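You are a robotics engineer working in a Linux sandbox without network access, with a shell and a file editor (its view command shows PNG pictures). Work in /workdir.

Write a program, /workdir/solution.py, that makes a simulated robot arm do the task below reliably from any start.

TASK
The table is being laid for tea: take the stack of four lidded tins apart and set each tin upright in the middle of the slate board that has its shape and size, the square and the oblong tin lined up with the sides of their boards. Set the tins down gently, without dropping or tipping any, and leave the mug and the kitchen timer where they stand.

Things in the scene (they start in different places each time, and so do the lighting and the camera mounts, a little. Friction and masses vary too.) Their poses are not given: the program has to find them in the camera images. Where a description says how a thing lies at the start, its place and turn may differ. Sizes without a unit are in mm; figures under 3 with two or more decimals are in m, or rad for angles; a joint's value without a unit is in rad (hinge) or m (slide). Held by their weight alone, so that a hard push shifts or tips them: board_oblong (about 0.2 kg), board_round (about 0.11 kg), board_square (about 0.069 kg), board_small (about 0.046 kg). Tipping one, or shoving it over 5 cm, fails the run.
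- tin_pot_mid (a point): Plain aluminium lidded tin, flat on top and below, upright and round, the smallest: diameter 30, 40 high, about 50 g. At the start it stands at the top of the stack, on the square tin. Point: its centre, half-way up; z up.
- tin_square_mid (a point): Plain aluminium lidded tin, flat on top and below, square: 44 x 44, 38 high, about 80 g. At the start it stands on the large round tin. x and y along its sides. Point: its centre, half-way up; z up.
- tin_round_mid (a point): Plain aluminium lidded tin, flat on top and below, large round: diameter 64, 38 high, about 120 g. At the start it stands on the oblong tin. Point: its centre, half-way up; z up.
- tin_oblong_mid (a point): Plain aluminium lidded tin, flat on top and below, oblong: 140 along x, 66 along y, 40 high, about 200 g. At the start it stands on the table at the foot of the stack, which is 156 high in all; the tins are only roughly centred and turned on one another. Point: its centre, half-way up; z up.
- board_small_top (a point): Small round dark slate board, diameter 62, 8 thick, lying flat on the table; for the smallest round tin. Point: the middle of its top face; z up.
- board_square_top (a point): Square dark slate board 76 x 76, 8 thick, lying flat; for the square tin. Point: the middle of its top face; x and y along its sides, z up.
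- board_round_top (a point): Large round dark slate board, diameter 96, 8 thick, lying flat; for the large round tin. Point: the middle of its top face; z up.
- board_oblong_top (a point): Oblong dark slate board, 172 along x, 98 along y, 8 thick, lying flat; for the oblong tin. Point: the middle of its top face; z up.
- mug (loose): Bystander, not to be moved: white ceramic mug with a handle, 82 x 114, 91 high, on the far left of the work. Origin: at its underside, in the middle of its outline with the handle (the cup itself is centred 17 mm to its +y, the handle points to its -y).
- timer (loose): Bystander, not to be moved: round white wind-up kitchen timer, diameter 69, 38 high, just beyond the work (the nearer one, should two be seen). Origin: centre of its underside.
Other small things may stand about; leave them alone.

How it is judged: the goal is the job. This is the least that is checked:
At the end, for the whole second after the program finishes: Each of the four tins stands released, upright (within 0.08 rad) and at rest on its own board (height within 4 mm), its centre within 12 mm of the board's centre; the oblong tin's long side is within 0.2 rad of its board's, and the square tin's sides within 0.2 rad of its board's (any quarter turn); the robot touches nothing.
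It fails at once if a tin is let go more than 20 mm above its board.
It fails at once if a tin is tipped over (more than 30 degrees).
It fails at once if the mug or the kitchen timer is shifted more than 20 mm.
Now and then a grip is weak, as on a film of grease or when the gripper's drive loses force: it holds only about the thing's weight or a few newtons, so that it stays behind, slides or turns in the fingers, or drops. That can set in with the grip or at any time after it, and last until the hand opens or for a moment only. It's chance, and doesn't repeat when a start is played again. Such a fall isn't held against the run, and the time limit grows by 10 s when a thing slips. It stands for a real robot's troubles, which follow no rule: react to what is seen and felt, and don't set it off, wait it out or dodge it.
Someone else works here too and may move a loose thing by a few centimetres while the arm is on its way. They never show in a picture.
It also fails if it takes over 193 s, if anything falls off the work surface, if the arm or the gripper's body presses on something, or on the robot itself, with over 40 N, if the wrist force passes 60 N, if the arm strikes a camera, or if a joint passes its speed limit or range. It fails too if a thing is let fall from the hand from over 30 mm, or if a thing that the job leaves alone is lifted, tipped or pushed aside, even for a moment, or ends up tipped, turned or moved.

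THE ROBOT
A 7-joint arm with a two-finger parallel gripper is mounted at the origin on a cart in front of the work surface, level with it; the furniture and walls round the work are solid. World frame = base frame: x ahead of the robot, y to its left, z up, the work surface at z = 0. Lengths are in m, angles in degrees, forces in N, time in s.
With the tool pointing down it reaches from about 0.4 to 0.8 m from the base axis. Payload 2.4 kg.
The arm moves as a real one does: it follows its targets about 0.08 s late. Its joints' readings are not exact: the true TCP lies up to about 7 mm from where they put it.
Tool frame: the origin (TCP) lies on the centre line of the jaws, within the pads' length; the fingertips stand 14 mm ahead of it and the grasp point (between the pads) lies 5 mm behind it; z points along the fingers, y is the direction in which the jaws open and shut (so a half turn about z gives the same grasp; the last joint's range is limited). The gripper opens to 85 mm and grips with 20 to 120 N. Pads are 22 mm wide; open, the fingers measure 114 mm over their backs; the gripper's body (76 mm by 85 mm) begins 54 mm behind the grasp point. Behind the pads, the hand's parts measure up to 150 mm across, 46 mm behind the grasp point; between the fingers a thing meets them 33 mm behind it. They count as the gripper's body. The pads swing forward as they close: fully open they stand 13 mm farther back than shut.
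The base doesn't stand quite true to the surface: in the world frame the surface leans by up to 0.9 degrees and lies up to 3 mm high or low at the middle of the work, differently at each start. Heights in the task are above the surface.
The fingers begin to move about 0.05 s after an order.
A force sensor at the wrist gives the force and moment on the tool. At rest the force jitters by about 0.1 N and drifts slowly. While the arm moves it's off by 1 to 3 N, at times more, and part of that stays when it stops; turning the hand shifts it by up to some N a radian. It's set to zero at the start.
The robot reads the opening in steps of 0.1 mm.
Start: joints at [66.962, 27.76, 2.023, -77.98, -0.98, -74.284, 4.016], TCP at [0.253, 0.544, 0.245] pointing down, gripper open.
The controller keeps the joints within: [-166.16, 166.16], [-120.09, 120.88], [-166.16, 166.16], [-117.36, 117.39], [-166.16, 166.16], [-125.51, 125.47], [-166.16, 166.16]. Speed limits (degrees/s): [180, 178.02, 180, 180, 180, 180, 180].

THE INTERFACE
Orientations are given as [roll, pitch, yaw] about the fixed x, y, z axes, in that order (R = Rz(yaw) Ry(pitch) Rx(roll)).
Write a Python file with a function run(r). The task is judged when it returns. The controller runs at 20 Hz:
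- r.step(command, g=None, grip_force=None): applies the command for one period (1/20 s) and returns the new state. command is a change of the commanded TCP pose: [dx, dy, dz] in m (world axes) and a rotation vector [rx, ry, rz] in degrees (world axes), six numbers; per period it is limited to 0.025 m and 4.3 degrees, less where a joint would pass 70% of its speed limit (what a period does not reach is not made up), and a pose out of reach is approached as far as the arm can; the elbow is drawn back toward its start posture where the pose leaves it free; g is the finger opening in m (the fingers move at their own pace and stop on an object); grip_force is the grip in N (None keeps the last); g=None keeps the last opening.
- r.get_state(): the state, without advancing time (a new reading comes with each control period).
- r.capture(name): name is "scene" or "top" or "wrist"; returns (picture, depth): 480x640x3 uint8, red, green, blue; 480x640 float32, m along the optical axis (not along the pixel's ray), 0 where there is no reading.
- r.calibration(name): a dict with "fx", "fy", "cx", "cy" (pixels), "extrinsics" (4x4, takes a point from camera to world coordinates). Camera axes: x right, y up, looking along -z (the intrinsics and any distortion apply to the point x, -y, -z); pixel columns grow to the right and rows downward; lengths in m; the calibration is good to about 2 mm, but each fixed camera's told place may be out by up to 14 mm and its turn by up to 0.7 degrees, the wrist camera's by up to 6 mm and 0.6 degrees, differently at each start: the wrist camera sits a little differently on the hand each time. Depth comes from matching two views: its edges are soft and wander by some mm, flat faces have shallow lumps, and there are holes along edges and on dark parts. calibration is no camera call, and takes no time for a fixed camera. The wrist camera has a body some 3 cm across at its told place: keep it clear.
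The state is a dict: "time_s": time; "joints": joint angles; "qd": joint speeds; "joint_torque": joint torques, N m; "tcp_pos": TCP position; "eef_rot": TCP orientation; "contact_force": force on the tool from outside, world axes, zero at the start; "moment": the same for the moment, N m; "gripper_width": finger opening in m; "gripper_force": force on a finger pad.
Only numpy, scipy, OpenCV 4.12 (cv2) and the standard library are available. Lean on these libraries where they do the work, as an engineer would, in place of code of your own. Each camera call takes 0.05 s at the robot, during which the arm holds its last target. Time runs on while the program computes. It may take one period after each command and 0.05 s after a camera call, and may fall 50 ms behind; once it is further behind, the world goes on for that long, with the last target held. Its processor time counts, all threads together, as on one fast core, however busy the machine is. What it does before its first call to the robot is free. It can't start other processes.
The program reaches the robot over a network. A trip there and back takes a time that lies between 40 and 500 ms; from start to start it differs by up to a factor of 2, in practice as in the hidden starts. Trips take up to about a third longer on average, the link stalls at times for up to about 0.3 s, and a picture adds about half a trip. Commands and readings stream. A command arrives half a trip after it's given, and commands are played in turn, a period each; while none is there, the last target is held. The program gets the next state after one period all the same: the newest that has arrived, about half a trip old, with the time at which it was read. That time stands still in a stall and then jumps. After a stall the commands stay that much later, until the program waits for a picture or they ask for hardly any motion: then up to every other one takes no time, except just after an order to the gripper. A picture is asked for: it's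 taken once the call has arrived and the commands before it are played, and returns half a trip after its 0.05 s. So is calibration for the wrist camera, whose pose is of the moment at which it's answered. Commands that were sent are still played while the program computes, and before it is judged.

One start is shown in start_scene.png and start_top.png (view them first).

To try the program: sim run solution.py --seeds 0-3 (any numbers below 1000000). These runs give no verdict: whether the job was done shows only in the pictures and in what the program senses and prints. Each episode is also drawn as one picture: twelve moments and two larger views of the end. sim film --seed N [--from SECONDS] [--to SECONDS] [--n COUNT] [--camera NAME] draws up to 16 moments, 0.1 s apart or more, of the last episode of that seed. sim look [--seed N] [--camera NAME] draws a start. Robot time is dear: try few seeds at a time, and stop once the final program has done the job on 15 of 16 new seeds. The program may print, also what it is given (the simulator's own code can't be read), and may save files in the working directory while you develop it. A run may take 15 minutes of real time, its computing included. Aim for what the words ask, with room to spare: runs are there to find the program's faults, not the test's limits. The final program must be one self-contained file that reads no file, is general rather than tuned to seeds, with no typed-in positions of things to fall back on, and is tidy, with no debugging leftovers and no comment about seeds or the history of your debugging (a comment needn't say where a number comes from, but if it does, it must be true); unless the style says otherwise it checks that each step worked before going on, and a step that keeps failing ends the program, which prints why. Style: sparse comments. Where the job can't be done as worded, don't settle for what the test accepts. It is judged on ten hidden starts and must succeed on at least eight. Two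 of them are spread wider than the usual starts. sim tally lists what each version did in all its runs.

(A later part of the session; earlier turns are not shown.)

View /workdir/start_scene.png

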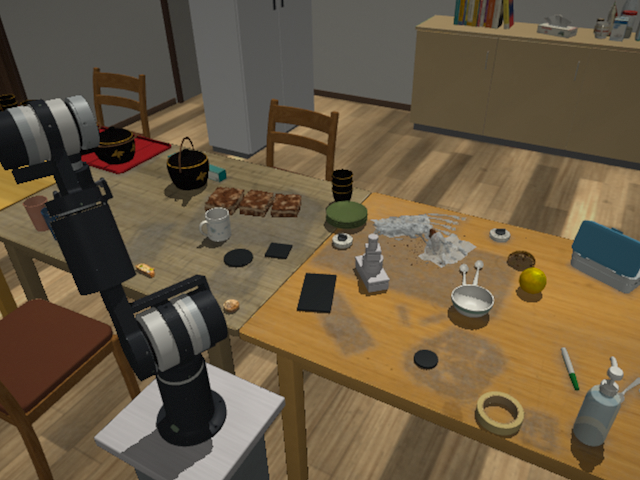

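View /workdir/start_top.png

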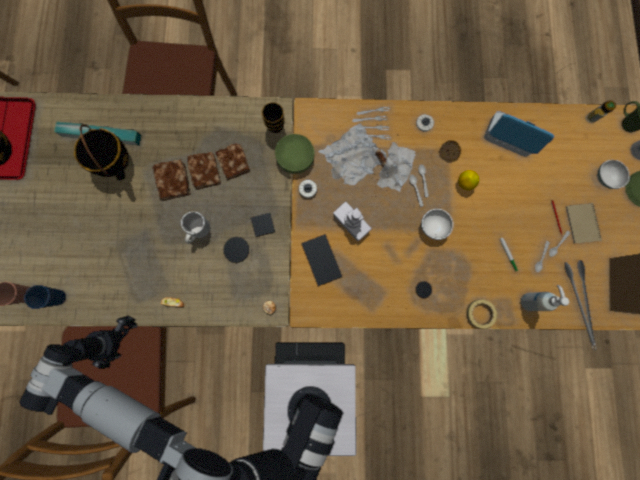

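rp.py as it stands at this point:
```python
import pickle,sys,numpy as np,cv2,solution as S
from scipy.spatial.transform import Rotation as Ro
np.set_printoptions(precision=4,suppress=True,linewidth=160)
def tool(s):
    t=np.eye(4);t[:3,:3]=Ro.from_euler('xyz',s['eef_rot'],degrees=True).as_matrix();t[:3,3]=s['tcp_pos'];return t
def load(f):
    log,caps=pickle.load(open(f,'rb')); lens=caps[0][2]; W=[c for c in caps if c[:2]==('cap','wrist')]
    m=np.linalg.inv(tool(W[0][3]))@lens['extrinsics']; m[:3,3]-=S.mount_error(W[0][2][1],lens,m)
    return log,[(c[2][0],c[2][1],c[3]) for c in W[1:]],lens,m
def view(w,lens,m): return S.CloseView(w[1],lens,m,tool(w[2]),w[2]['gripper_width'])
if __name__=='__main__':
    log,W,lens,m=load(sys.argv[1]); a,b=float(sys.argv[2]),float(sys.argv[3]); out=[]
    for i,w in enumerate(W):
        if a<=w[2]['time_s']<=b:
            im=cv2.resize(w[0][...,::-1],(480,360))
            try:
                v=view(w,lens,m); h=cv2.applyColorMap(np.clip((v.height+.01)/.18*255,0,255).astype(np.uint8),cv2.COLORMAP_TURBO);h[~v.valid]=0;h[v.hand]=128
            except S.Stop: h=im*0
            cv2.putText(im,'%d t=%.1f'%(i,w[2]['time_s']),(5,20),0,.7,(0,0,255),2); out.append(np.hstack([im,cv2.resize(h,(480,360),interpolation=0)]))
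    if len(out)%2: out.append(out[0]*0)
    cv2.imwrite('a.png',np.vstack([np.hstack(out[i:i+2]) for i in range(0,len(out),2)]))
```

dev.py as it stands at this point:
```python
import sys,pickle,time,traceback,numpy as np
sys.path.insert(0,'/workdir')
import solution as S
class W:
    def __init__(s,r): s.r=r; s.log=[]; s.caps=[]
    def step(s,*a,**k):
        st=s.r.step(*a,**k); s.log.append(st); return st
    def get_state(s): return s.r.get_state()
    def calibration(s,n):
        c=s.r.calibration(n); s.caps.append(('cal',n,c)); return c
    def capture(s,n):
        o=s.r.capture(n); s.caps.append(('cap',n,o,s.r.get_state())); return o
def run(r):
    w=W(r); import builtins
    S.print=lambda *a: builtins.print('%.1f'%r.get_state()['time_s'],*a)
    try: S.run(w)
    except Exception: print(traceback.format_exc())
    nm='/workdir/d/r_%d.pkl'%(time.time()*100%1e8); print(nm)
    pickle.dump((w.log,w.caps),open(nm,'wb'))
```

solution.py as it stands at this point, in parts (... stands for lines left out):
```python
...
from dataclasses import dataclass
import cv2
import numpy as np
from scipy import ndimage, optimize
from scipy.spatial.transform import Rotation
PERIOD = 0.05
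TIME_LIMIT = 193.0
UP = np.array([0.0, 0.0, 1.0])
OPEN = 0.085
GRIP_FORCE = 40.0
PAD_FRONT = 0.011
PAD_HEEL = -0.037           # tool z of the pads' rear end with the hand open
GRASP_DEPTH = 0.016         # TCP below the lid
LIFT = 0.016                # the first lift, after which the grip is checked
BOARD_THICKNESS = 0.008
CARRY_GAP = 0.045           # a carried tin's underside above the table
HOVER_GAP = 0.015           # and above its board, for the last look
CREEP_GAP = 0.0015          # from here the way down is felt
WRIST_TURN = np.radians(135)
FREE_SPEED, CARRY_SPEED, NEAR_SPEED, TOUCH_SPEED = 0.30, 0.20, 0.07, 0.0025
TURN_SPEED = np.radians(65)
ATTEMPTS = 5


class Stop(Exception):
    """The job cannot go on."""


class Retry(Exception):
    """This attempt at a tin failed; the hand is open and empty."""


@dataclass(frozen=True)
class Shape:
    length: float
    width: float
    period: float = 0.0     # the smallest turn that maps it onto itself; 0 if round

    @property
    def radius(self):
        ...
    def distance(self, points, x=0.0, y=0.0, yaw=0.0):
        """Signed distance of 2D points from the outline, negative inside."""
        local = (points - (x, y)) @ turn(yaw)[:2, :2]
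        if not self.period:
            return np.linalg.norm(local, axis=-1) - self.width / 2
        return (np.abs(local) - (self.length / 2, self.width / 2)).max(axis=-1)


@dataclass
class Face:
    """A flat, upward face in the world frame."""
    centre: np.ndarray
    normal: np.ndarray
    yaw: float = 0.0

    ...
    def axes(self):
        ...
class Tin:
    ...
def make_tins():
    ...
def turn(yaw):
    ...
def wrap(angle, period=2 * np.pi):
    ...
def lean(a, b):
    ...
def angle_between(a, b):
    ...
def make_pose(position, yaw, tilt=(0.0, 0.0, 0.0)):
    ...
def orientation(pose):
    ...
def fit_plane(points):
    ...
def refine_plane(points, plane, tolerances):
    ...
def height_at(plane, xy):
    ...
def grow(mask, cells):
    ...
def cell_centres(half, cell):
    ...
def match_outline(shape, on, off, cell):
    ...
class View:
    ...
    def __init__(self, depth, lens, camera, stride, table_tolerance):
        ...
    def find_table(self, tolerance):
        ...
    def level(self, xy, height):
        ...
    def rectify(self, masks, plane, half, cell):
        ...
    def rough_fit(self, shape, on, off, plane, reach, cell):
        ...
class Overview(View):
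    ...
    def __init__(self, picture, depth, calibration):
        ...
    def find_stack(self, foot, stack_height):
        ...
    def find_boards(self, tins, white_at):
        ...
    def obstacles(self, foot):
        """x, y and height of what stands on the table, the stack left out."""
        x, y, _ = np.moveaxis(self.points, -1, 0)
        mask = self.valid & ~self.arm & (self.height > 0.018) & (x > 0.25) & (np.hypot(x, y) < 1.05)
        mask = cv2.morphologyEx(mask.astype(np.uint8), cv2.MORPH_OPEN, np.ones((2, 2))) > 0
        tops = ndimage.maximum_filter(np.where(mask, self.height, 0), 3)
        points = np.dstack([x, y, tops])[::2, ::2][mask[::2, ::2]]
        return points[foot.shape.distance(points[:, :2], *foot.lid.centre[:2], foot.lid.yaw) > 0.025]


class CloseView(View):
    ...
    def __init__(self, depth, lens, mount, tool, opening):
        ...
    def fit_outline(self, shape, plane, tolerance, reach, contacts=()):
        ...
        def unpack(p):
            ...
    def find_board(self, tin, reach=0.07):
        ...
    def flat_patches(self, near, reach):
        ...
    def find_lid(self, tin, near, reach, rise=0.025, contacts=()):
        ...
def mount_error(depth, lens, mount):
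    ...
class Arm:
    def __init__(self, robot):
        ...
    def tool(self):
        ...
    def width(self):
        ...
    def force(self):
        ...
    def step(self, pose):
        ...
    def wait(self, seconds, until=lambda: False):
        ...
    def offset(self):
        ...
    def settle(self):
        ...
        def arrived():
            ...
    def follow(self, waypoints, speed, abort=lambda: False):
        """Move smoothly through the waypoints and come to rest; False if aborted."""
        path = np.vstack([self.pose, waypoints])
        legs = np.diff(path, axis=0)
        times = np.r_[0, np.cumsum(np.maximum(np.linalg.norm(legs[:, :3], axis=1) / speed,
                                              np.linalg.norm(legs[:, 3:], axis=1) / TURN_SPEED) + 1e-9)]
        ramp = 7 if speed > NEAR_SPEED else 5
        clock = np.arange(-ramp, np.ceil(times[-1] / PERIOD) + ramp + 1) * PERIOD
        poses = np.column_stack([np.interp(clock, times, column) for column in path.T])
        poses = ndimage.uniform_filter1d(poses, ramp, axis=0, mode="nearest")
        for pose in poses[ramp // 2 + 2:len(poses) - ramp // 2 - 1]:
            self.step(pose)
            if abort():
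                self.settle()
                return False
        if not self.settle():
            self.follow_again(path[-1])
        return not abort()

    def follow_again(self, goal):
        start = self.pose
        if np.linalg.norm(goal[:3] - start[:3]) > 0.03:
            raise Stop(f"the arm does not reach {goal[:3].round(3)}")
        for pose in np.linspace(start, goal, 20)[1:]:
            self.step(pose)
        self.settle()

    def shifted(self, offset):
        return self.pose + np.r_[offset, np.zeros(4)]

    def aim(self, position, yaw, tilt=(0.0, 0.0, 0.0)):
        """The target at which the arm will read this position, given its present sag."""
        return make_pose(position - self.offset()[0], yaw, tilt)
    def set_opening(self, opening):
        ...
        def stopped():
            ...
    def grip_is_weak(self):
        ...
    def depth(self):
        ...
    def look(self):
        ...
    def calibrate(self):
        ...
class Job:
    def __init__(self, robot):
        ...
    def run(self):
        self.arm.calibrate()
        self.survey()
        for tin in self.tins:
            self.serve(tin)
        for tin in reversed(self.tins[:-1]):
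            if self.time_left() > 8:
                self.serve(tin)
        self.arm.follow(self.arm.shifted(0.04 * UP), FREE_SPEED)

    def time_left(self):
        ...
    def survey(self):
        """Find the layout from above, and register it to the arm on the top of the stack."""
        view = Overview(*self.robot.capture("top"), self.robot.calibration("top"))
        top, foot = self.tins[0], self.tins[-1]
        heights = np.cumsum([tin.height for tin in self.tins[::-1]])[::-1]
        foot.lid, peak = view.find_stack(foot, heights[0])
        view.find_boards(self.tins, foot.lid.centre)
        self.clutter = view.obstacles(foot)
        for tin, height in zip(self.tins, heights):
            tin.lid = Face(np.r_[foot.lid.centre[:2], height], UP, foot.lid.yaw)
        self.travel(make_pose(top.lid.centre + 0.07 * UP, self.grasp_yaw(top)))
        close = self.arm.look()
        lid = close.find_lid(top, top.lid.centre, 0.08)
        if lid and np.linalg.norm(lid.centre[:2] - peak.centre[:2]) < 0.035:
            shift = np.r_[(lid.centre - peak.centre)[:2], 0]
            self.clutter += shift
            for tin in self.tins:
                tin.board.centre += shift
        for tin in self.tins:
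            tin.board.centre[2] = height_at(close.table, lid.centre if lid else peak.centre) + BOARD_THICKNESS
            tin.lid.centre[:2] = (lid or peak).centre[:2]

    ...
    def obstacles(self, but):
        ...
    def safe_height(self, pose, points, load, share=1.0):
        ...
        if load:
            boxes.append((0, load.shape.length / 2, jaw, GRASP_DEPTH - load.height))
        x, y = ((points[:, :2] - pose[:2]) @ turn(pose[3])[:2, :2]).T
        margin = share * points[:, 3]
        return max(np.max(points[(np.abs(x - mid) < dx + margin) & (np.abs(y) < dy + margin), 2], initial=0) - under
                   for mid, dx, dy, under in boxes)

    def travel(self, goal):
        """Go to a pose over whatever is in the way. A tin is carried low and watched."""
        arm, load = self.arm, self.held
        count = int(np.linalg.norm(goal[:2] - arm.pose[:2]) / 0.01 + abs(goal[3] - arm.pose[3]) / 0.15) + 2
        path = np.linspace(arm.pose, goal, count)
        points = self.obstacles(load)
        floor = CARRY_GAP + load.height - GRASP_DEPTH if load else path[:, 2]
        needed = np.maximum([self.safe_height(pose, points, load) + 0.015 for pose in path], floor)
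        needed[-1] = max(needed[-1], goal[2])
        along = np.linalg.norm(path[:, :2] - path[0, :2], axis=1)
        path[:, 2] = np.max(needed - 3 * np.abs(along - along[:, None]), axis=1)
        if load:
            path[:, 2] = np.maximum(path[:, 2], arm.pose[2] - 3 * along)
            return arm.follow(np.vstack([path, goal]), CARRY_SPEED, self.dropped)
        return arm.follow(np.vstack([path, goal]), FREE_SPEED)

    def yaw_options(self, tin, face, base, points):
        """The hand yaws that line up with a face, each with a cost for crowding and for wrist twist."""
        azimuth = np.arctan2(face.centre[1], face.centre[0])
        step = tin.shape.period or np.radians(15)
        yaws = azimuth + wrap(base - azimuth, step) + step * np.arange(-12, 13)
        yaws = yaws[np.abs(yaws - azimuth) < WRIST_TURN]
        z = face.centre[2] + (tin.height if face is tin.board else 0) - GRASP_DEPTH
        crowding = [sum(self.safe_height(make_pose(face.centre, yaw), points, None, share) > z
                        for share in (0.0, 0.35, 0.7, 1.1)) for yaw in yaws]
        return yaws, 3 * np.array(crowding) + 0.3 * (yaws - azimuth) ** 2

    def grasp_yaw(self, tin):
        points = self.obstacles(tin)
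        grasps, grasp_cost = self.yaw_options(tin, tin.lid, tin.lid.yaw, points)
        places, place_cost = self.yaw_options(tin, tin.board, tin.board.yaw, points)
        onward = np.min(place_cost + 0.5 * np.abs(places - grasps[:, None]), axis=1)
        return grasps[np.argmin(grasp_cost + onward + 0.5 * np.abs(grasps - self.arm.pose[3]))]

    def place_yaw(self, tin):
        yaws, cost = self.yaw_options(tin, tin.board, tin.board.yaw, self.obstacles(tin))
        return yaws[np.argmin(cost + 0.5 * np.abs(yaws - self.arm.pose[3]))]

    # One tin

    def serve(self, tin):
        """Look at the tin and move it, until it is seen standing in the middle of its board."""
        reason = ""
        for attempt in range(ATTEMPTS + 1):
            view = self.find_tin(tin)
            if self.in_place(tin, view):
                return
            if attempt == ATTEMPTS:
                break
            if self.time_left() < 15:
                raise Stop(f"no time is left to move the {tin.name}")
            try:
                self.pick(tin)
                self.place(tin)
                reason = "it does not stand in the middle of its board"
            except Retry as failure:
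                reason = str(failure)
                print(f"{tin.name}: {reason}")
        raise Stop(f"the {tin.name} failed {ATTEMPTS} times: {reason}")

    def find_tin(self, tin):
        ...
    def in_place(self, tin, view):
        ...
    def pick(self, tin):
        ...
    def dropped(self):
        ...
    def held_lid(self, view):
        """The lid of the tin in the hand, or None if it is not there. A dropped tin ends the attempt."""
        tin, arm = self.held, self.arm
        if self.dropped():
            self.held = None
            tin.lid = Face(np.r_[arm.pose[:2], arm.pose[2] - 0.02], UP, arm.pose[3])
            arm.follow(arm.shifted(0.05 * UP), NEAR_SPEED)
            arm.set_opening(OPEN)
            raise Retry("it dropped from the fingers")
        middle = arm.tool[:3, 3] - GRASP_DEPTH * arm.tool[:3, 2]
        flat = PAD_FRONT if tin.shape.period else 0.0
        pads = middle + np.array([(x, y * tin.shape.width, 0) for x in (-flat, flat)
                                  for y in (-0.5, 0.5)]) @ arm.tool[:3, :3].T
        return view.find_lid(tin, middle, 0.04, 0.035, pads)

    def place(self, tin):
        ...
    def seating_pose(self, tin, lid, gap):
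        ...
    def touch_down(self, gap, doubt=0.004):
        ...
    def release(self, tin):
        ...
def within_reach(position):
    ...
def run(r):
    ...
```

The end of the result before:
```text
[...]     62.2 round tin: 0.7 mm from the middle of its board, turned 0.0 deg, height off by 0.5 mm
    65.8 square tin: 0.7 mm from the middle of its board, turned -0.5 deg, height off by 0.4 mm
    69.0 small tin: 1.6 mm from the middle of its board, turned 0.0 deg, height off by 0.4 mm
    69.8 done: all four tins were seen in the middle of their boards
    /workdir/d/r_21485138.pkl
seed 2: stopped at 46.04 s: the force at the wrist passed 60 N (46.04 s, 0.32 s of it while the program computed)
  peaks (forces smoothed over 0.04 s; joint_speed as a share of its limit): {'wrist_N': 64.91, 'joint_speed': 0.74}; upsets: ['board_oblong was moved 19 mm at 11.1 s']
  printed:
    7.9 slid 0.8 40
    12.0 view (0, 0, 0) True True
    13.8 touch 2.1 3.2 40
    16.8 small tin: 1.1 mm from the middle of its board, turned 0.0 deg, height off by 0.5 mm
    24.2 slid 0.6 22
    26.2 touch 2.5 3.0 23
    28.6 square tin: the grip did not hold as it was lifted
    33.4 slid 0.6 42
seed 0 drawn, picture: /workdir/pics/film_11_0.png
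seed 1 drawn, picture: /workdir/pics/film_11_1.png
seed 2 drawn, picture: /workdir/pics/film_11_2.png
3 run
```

```bash
cd /workdir; sim film --seed 0 --from 66 --to 75.2 --n 12; sim film --seed 2 --from 33 --to 46.1 --n 16; ls -t d | head -4
```

View /workdir/pics/film_11_2.png

```text
picture: /workdir/pics/part_0_0.png
picture: /workdir/pics/part_1_2.png
r_21485138.pkl
r_21470696.pkl
r_21469886.pkl
r_21456376.pkl
```

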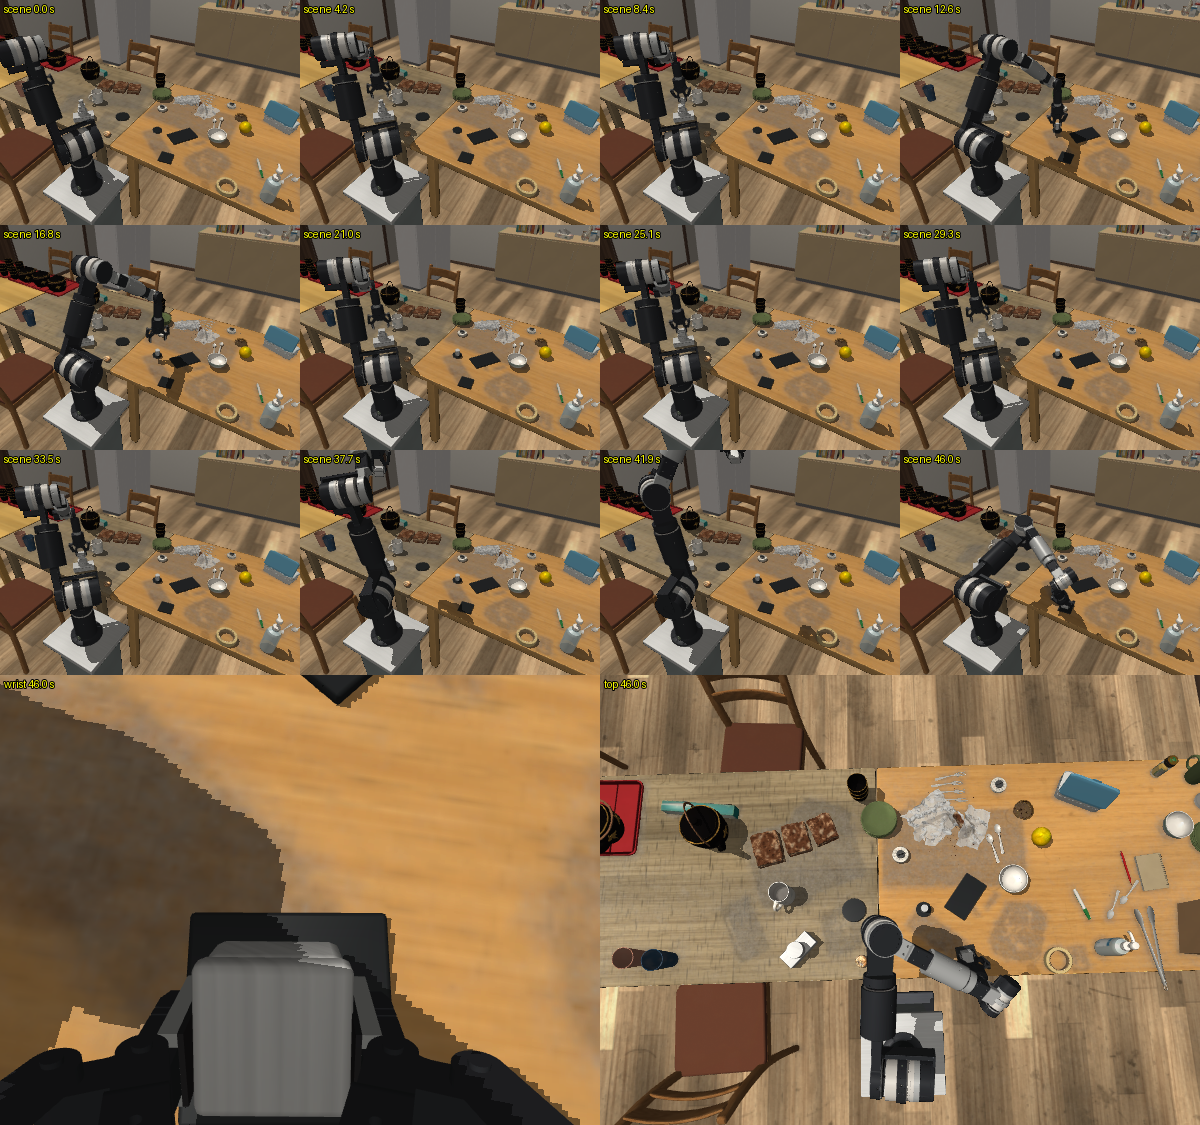

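```bash
cd /workdir; cat > t5.py <<'E'
from rp import *
from scipy.optimize import least_squares
log,W,lens,m=load('d/r_21485138.pkl'); log+=load('d/r_21470696.pkl')[0]
P=np.array([s['tcp_pos'] for s in log]);J=np.array([s['joints'] for s in log]);Y=np.array([s['eef_rot'][2] for s in log])
r=np.hypot(P[:,0],P[:,1]);print(J.min(0),J.max(0),r.min(),r.max())
def q4(p,r,z): return np.degrees(np.arccos(np.clip((r**2+(z+p[0])**2-p[1])/p[2],-1,1)))
f=least_squares(lambda p:q4(p,r,P[:,2])+J[:,3],[0,.3,.3]);print(f.x,abs(f.fun).max())
for z in (.02,.06,.15,.25): print(z,[(x,int(q4(f.x,x,z))) for x in (.33,.35,.37,.39,.41,.43,.7,.75,.78,.8)])
print(np.ptp(np.degrees(np.arctan2(P[:,1],P[:,0]))-Y-J[:,6]))
E
python3 t5.py
```

```text
[ -38.6716   10.4689  -23.7157 -116.9066   -9.1337  -74.5096  -39.8862] [ 66.9633  54.4991  10.3114 -60.1571  12.7506 -36.7419  66.7681] 0.4057568095817118 0.7393640838817773
[0.0465 0.3576 0.3856] 3.59937859246115
0.02 [(0.33, 129), (0.35, 126), (0.37, 124), (0.39, 121), (0.41, 118), (0.43, 115), (0.7, 69), (0.75, 57), (0.78, 48), (0.8, 41)]
0.06 [(0.33, 128), (0.35, 125), (0.37, 122), (0.39, 120), (0.41, 117), (0.43, 114), (0.7, 68), (0.75, 55), (0.78, 47), (0.8, 40)]
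0.15 [(0.33, 123), (0.35, 120), (0.37, 118), (0.39, 115), (0.41, 113), (0.43, 110), (0.7, 63), (0.75, 50), (0.78, 41), (0.8, 33)]
0.25 [(0.33, 114), (0.35, 112), (0.37, 110), (0.39, 107), (0.41, 105), (0.43, 102), (0.7, 55), (0.75, 40), (0.78, 28), (0.8, 16)]
14.006313119086876
```

```bash
cd /workdir; cat > probe2.py <<'E'
import sys; sys.path.insert(0,'/workdir')
import numpy as np, solution as S
def run(r):
    a=S.Arm(r); az=np.radians(62); u=np.array([np.cos(az),np.sin(az),0]); t=np.array([-u[1],u[0],0])
    for rad,z,tilt,dy in [(.43,.24,0,0),(.42,.12,0,0),(.42,.06,0,0),(.42,.06,0,1.5),(.42,.06,0,-1.5),(.42,.06,3,0),(.40,.06,3,0),(.38,.06,6,0),(.38,.12,6,0),(.42,.12,0,0)]:
        a.follow(S.make_pose(u*rad+(0,0,z),az+dy,t*np.radians(tilt)),.2); a.wait(.5)
        print(rad,z,tilt,dy,a.state['joints'].round(1),np.round(a.offset(),4).ravel())
E
sim run probe2.py --seeds 0
```

```text
seed 0: ran (21.58 s)
  peaks (forces smoothed over 0.04 s; joint_speed as a share of its limit): {'wrist_N': 0.81, 'joint_speed': 0.35}
  printed:
    0.43 0.24 0 0 [  71.2    8.3   -5.1 -105.3    0.8  -66.5    3.9] [ 0.0001  0.0001  0.0008 -0.0005  0.0002 -0.0003]
    0.42 0.12 0 0 [  72.9   16.8   -7.2 -115.     2.8  -48.4    2.2] [ 0.0002  0.0003  0.0009 -0.0002  0.0001 -0.0001]
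    0.42 0.06 0 0 [  76.    24.3  -11.1 -116.5    7.1  -39.8   -1.6] [ 0.0001  0.0004  0.001   0.0001 -0.0001  0.0003]
    0.42 0.06 0 1.5 [  74.    23.6   -8.7 -117.1    5.5  -39.6  -86.1] [ 0.0002  0.0003  0.001   0.0001 -0.0001 -0.0002]
    0.42 0.06 0 -1.5 [ 101.7   41.2  -47.3 -108.3   40.1  -48.7   57.3] [-0.0002  0.0005  0.001  -0.      0.0004  0.0007]
    0.42 0.06 3 0 [  88.    31.5  -27.2 -110.3   19.6  -45.9  -12.2] [ 0.0003  0.0004  0.0011  0.0005  0.0001 -0.0003]
    0.4 0.06 3 0 [  89.6   30.   -28.2 -113.2   19.8  -44.7  -12.4] [ 0.      0.0004  0.0011  0.0002 -0.0001  0.0004]
    0.38 0.06 6 0 [  90.1   30.   -28.7 -113.9   19.4  -47.1  -12.2] [ 0.0002  0.0003  0.0009 -0.0002 -0.     -0.    ]
    0.38 0.12 6 0 [  93.6   24.   -32.2 -111.2   15.4  -55.3   -8.6] [ 0.      0.0002  0.0009 -0.0003  0.      0.0002]
    0.42 0.12 0 0 [  92.7   24.6  -31.7 -109.7   16.5  -50.2   -9.3] [ 0.0004  0.0004  0.0009 -0.0002 -0.0002 -0.0003]
seed 0 drawn, picture: /workdir/pics/film_12_0.png
1 run
```

```bash
cd /workdir; sed -i 's/for rad,z,tilt,dy in .*/for rad,z,tilt,dy in [(.45,.24,0,0),(.45,.05,0,0),(.41,.05,0,0),(.395,.05,0,0),(.38,.05,0,0),(.38,.12,0,0),(.38,.04,0,0),(.365,.04,0,0),(.35,.04,0,0),(.45,.15,0,0)]:/; s/a.follow(S.make_pose\(.*\); a.wait(.5)/t0=a.state["time_s"]; a.follow(S.make_pose\1; print(round(a.state["time_s"]-t0,1), np.hypot(*a.pose[:2]).round(3),a.pose[2:].round(3),end=" | ")/' probe2.py; sim run probe2.py --seeds 0
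```

```text
seed 0: ran (13.22 s)
  peaks (forces smoothed over 0.04 s; joint_speed as a share of its limit): {'wrist_N': 0.92, 'joint_speed': 0.26}
  printed:
    1.6 0.45 [0.24  1.082 0.    0.    0.   ] | 0.45 0.24 0 0 [  70.    10.6   -4.2 -102.5    0.8  -66.9    3.6] [ 0.0002  0.0003  0.0013  0.0006 -0.0003  0.0001]
    1.7 0.45 [0.05  1.082 0.    0.    0.   ] | 0.45 0.05 0 0 [  70.3   26.7   -4.8 -113.6    3.3  -39.9    1.5] [-0.0001  0.0001  0.0005 -0.0012  0.0004  0.0005]
    1.0 0.41 [0.05  1.082 0.    0.    0.   ] | 0.41 0.05 0 0 [  80.7   26.2  -16.7 -117.    11.8  -38.3   -5.6] [-0.0002 -0.0001  0.0012 -0.      0.0002  0.0004]
    1.0 0.395 [0.05  1.082 0.    0.    0.   ] | 0.395 0.05 0 0 [  88.2   28.2  -25.6 -117.1   19.   -38.7  -11.8] [ 0.0006  0.0006  0.0008  0.0001 -0.0007 -0.0002]
    0.8 0.38 [0.05  1.082 0.    0.    0.   ] | 0.38 0.05 0 0 [  96.    31.2  -35.2 -117.2   27.7  -39.9  -19.1] [ 0.0001  0.0004  0.001  -0.0001 -0.0002  0.0005]
    1.0 0.38 [0.12  1.082 0.    0.    0.   ] | 0.38 0.12 0 0 [ 102.6   24.4  -42.  -113.9   21.4  -49.4  -13. ] [-0.0001  0.0005  0.0012  0.0011  0.0006  0.    ]
    1.2 0.38 [0.04  1.082 0.    0.    0.   ] | 0.38 0.04 0 0 [  97.7   34.4  -38.1 -116.6   32.9  -39.9  -23.5] [ 0.0004  0.0003  0.0009 -0.0003 -0.     -0.0002]
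    0.8 0.365 [0.04  1.082 0.    0.    0.   ] | 0.365 0.04 0 0 [ 104.1   38.6  -46.8 -117.1   42.2  -42.5  -31.4] [ 0.0004  0.0001  0.0009 -0.0004 -0.0013  0.0003]
    1.0 0.35 [0.04  1.082 0.    0.    0.   ] | 0.35 0.04 0 0 [ 111.    47.7  -59.  -117.2   56.3  -49.7  -43.2] [0.0003 0.0011 0.0013 0.0018 0.0005 0.0004]
    1.5 0.45 [0.15  1.082 0.    0.    0.   ] | 0.45 0.15 0 0 [106.5  41.1 -58.6 -98.6  38.9 -63.2 -26.6] [-0.      0.0009  0.0014  0.0001 -0.0003  0.001 ]
seed 0 drawn, picture: /workdir/pics/film_13_0.png
1 run
```

```bash
cd /workdir; python3 - <<'E'
s=open('solution.py').read()
def R(a,b):
    global s
    assert a in s,a
    s=s.replace(a,b)
R("        mask = cv2.morphologyEx(mask.astype(np.uint8), cv2.MORPH_OPEN, np.ones((2, 2))) > 0\n","        mask = ndimage.binary_opening(mask, np.ones((2, 2)))\n")
R("np.radians(135)","np.radians(120)")
a=s.index("        for pose in poses[ramp"); b=s.index("    def shifted")
s=s[:a]+'''        rest = self.force
        for pose in poses[ramp // 2 + 2:len(poses) - ramp // 2 - 1]:
            self.step(pose)
            if abort():
                self.settle()
                return False
            if np.linalg.norm(self.force - rest) > 30:
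                raise Stop("the hand ran into something")
            if np.linalg.norm(poses[:, :3] - self.state["tcp_pos"], axis=1).min() > 0.03:
                raise Stop("the arm left its path")
        if not self.settle():
            self.close_in(path[-1])
        return not abort()

    def close_in(self, goal):
        """Make up, slowly, for what the joints' limits took off a move."""
        if np.linalg.norm(goal[:3] - self.pose[:3]) < 0.03:
            for pose in np.linspace(self.pose, goal, 20)[1:]:
                self.step(pose)
            if self.settle():
                return
        raise Stop(f"the arm does not reach {goal[:3].round(3)}")

'''+s[b:]
a=s.index("    def travel"); b=s.index("    def yaw_options")
s=s[:a]+'''    def travel(self, goal):
        """Go to a pose, or as low over it as is clear. A tin is carried low and watched."""
        arm, load = self.arm, self.held
        count = int(np.linalg.norm(goal[:2] - arm.pose[:2]) / 0.005 + abs(goal[3] - arm.pose[3]) / 0.15) + 2
        path = np.linspace(arm.pose, goal, count)
        radius = np.linalg.norm(path[:, :2], axis=1)
        roomy = np.minimum(np.linspace(radius[0], radius[-1], count), 0.46)    # the elbow is cramped nearer in
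        path[:, :2] *= np.maximum(roomy / radius, 1)[:, None]
        points = self.obstacles(load)
        clear = np.array([self.safe_height(pose, points, load) for pose in path]) + 0.015
        goal = np.r_[goal[:2], max(goal[2], clear[-1] - 0.005), goal[3:]]
        along = np.linalg.norm(path[:, :2] - path[0, :2], axis=1)
        if load:
            cruise = CARRY_GAP + load.height - GRASP_DEPTH if along[-1] > 0.12 else 0.0
            path[:, 2] = np.maximum(cruise, np.maximum(arm.pose[2] - 3 * along, goal[2] - 3 * (along[-1] - along)))
        path[:, 2] = np.maximum(path[:, 2], np.max(clear - 3 * np.abs(along - along[:, None]), axis=1))
        if load:
            arm.follow(np.vstack([path, goal]), CARRY_SPEED, self.dropped)
        else:
            arm.follow(np.vstack([path, goal]), FREE_SPEED)

'''+s[b:]
R("""        for tin in self.tins:
            self.serve(tin)
        for tin in reversed""","""        waiting = list(self.tins)
        while waiting:
            # A tin that slipped down beside the stack has to wait until there is room for the hand.
            served = next((tin for tin in waiting if self.serve(tin)), None)
            if not served:
                raise Stop(f"there is no room for the hand round the {waiting[0].name}")
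            waiting.remove(served)
        for tin in reversed""")
R("@dataclass\nclass Tin","@dataclass(eq=False)\nclass Tin")
R('''middle of its board."""
        reason''','''middle of its board.
        False if it is hemmed in."""
        reason''')
R("""            if self.in_place(tin, view):
                return
""","""            if self.in_place(tin, view):
                return True
            if self.hemmed_in(tin):
                return False
""")
R("    def place_yaw","""    def hemmed_in(self, tin):
        others = self.obstacles(tin)
        on_top = tin.shape.distance(others[:, :2], *tin.lid.centre[:2], tin.lid.yaw) < -0.008
        if np.any(on_top[len(self.clutter):] & (others[len(self.clutter):, 2] > tin.lid.centre[2] + 0.02)):
            return True
        grasp = make_pose(tin.lid.centre, self.grasp_yaw(tin))
        return self.safe_height(grasp, others, None, 0.0) > tin.lid.centre[2] - GRASP_DEPTH

    def place_yaw""")
R("np.r_[arm.pose[:2], arm.pose[2] - 0.02], UP","np.r_[arm.pose[:2], tin.board.centre[2] + tin.height], UP")
open('solution.py','w').write(s)
d=open('dev.py').read()
d=d.replace("""    nm='/workdir/d/r_%d.pkl'%(time.time()*100%1e8); print(nm)
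    pickle.dump((w.log,w.caps),open(nm,'wb'))""","""    finally:
        nm='/workdir/d/r_%d.pkl'%(time.time()*100%1e8); print(nm)
        pickle.dump((w.log,w.caps),open(nm,'wb'))""")
open('dev.py','w').write(d)
E
sim run dev.py --seeds 2-5
```

```text
seed 2: ran (76.66 s, 1.27 s of it while the program computed)
  peaks (forces smoothed over 0.04 s; joint_speed as a share of its limit): {'wrist_N': 11.69, 'joint_speed': 0.48}; upsets: ['board_oblong was moved 19 mm at 11.2 s']
  printed:
    8.0 slid 0.7 40
    12.1 view (0, 0, 0) True True
    13.9 touch 2.0 2.3 40
    16.8 small tin: 0.9 mm from the middle of its board, turned 0.0 deg, height off by 0.5 mm
    24.2 slid 0.7 42
    29.3 view (0, 0, 0) True True
    31.3 touch 2.3 4.8 42
    34.1 square tin: 1.1 mm from the middle of its board, turned 0.0 deg, height off by 0.5 mm
    41.8 slid 0.4 44
    44.6 view (0, 0, 0) True True
    46.6 touch 2.5 1.7 44
    49.0 round tin: 1.1 mm from the middle of its board, turned 0.0 deg, height off by 0.2 mm
    55.5 slid 0.4 46
    60.7 view (0.02, 0.035, 0) True True
    62.4 hover True True
    64.4 touch 2.9 4.1 47
    66.9 oblong tin: 1.4 mm from the middle of its board, turned 0.1 deg, height off by 0.4 mm
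    69.6 round tin: 1.5 mm from the middle of its board, turned 0.0 deg, height off by 0.2 mm
    72.4 square tin: 1.1 mm from the middle of its board, turned -0.2 deg, height off by 0.5 mm
    74.3 small tin: 1.5 mm from the middle of its board, turned 0.0 deg, height off by 0.5 mm
    75.2 done: all four tins were seen in the middle of their boards
    /workdir/d/r_21509815.pkl
seed 3: stopped at 64.14 s: the force at the wrist passed 60 N (64.14 s, 0.69 s of it while the program computed)
  peaks (forces smoothed over 0.04 s; joint_speed as a share of its limit): {'wrist_N': 60.15, 'joint_speed': 0.3}; upsets: ['board_oblong was moved 25 mm at 22.8 s']
  printed:
    9.5 slid 0.8 40
    11.8 view (0, 0, 0) True True
    13.4 touch 1.9 2.5 40
    16.1 small tin: 0.2 mm from the middle of its board, turned 0.0 deg, height off by 0.4 mm
    22.1 slid 0.4 42
    25.7 view (0, 0, 0) True True
    27.7 touch 2.6 3.9 42
    30.4 square tin: 1.2 mm from the middle of its board, turned -1.5 deg, height off by 0.4 mm
    36.8 slid 0.8 18
    38.6 touch 2.1 2.7 18
    40.5 round tin: the grip did not hold as it was lifted
    44.9 slid 0.6 44
    49.4 view (0, 0, 0) True True
    51.0 touch 1.5 1.9 45
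    53.2 round tin: 0.8 mm from the middle of its board, turned 0.0 deg, height off by 0.5 mm
    60.9 slid 0.7 17
    /workdir/d/r_21508967.pkl
seed 4: ran (75.21 s, 1.49 s of it while the program computed)
  peaks (forces smoothed over 0.04 s; joint_speed as a share of its limit): {'wrist_N': 7.74, 'joint_speed': 0.34}
  printed:
    8.8 slid 0.6 40
    13.7 view (0, 0, 0) True True
    14.8 hover True True
    16.4 touch 2.0 1.7 40
    19.2 small tin: 0.4 mm from the middle of its board, turned 0.0 deg, height off by 0.6 mm
    27.0 slid 0.5 43
    30.2 view (0, 0, 0) True True
    31.4 hover True True
    32.7 touch 1.3 1.9 43
    35.4 square tin: 0.3 mm from the middle of its board, turned -0.2 deg, height off by 0.9 mm
    42.0 slid 0.5 44
    44.6 view (0, 0, 0) True True
    46.7 touch 2.9 1.7 44
    49.0 round tin: 1.5 mm from the middle of its board, turned 0.0 deg, height off by 0.2 mm
    55.5 slid 0.5 46
    59.9 view (0.02, 0.035, 0) True True
    62.0 hover True True
    63.6 touch 2.0 1.6 46
    66.0 oblong tin: 1.7 mm from the middle of its board, turned 0.0 deg, height off by 0.5 mm
    68.4 round tin: 1.5 mm from the middle of its board, turned 0.0 deg, height off by 0.2 mm
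    70.4 square tin: 0.2 mm from the middle of its board, turned -0.3 deg, height off by 0.9 mm
    72.9 small tin: 0.3 mm from the middle of its board, turned 0.0 deg, height off by 0.6 mm
    73.7 done: all four tins were seen in the middle of their boards
    /workdir/d/r_21510357.pkl
seed 5: ran (66.98 s, 1.23 s of it while the program computed)
  peaks (forces smoothed over 0.04 s; joint_speed as a share of its limit): {'wrist_N': 10.94, 'joint_speed': 0.41}
  printed:
    9.0 slid 0.2 40
    13.5 view (0, 0, 0) True True
    14.4 hover True True
    15.7 touch 1.5 3.3 40
    18.2 small tin: 0.7 mm from the middle of its board, turned 0.0 deg, height off by 0.6 mm
    25.0 slid 0.3 42
    27.5 view (0, 0, 0) True True
    29.0 touch 1.6 2.4 42
    31.3 square tin: 0.8 mm from the middle of its board, turned 0.5 deg, height off by 0.5 mm
    36.7 slid 0.3 44
    39.3 view (0, 0, 0) True True
    40.6 touch 1.1 2.8 44
    42.8 round tin: 0.2 mm from the middle of its board, turned 0.0 deg, height off by 1.0 mm
    48.3 slid 0.3 45
    52.4 view (0.02, 0.035, 0) True True
    54.0 hover True True
    55.6 touch 2.3 2.4 45
    58.1 oblong tin: 1.3 mm from the middle of its board, turned 0.1 deg, height off by 0.5 mm
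    60.0 round tin: 0.3 mm from the middle of its board, turned 0.0 deg, height off by 0.9 mm
    61.9 square tin: 1.1 mm from the middle of its board, turned -0.1 deg, height off by 0.5 mm
    64.6 small tin: 0.7 mm from the middle of its board, turned 0.0 deg, height off by 0.6 mm
    65.5 done: all four tins were seen in the middle of their boards
    /workdir/d/r_21509546.pkl
seed 2 drawn, picture: /workdir/pics/film_17_2.png
seed 3 drawn, picture: /workdir/pics/film_17_3.png
seed 4 drawn, picture: /workdir/pics/film_17_4.png
seed 5 drawn, picture: /workdir/pics/film_17_5.png
4 run
```

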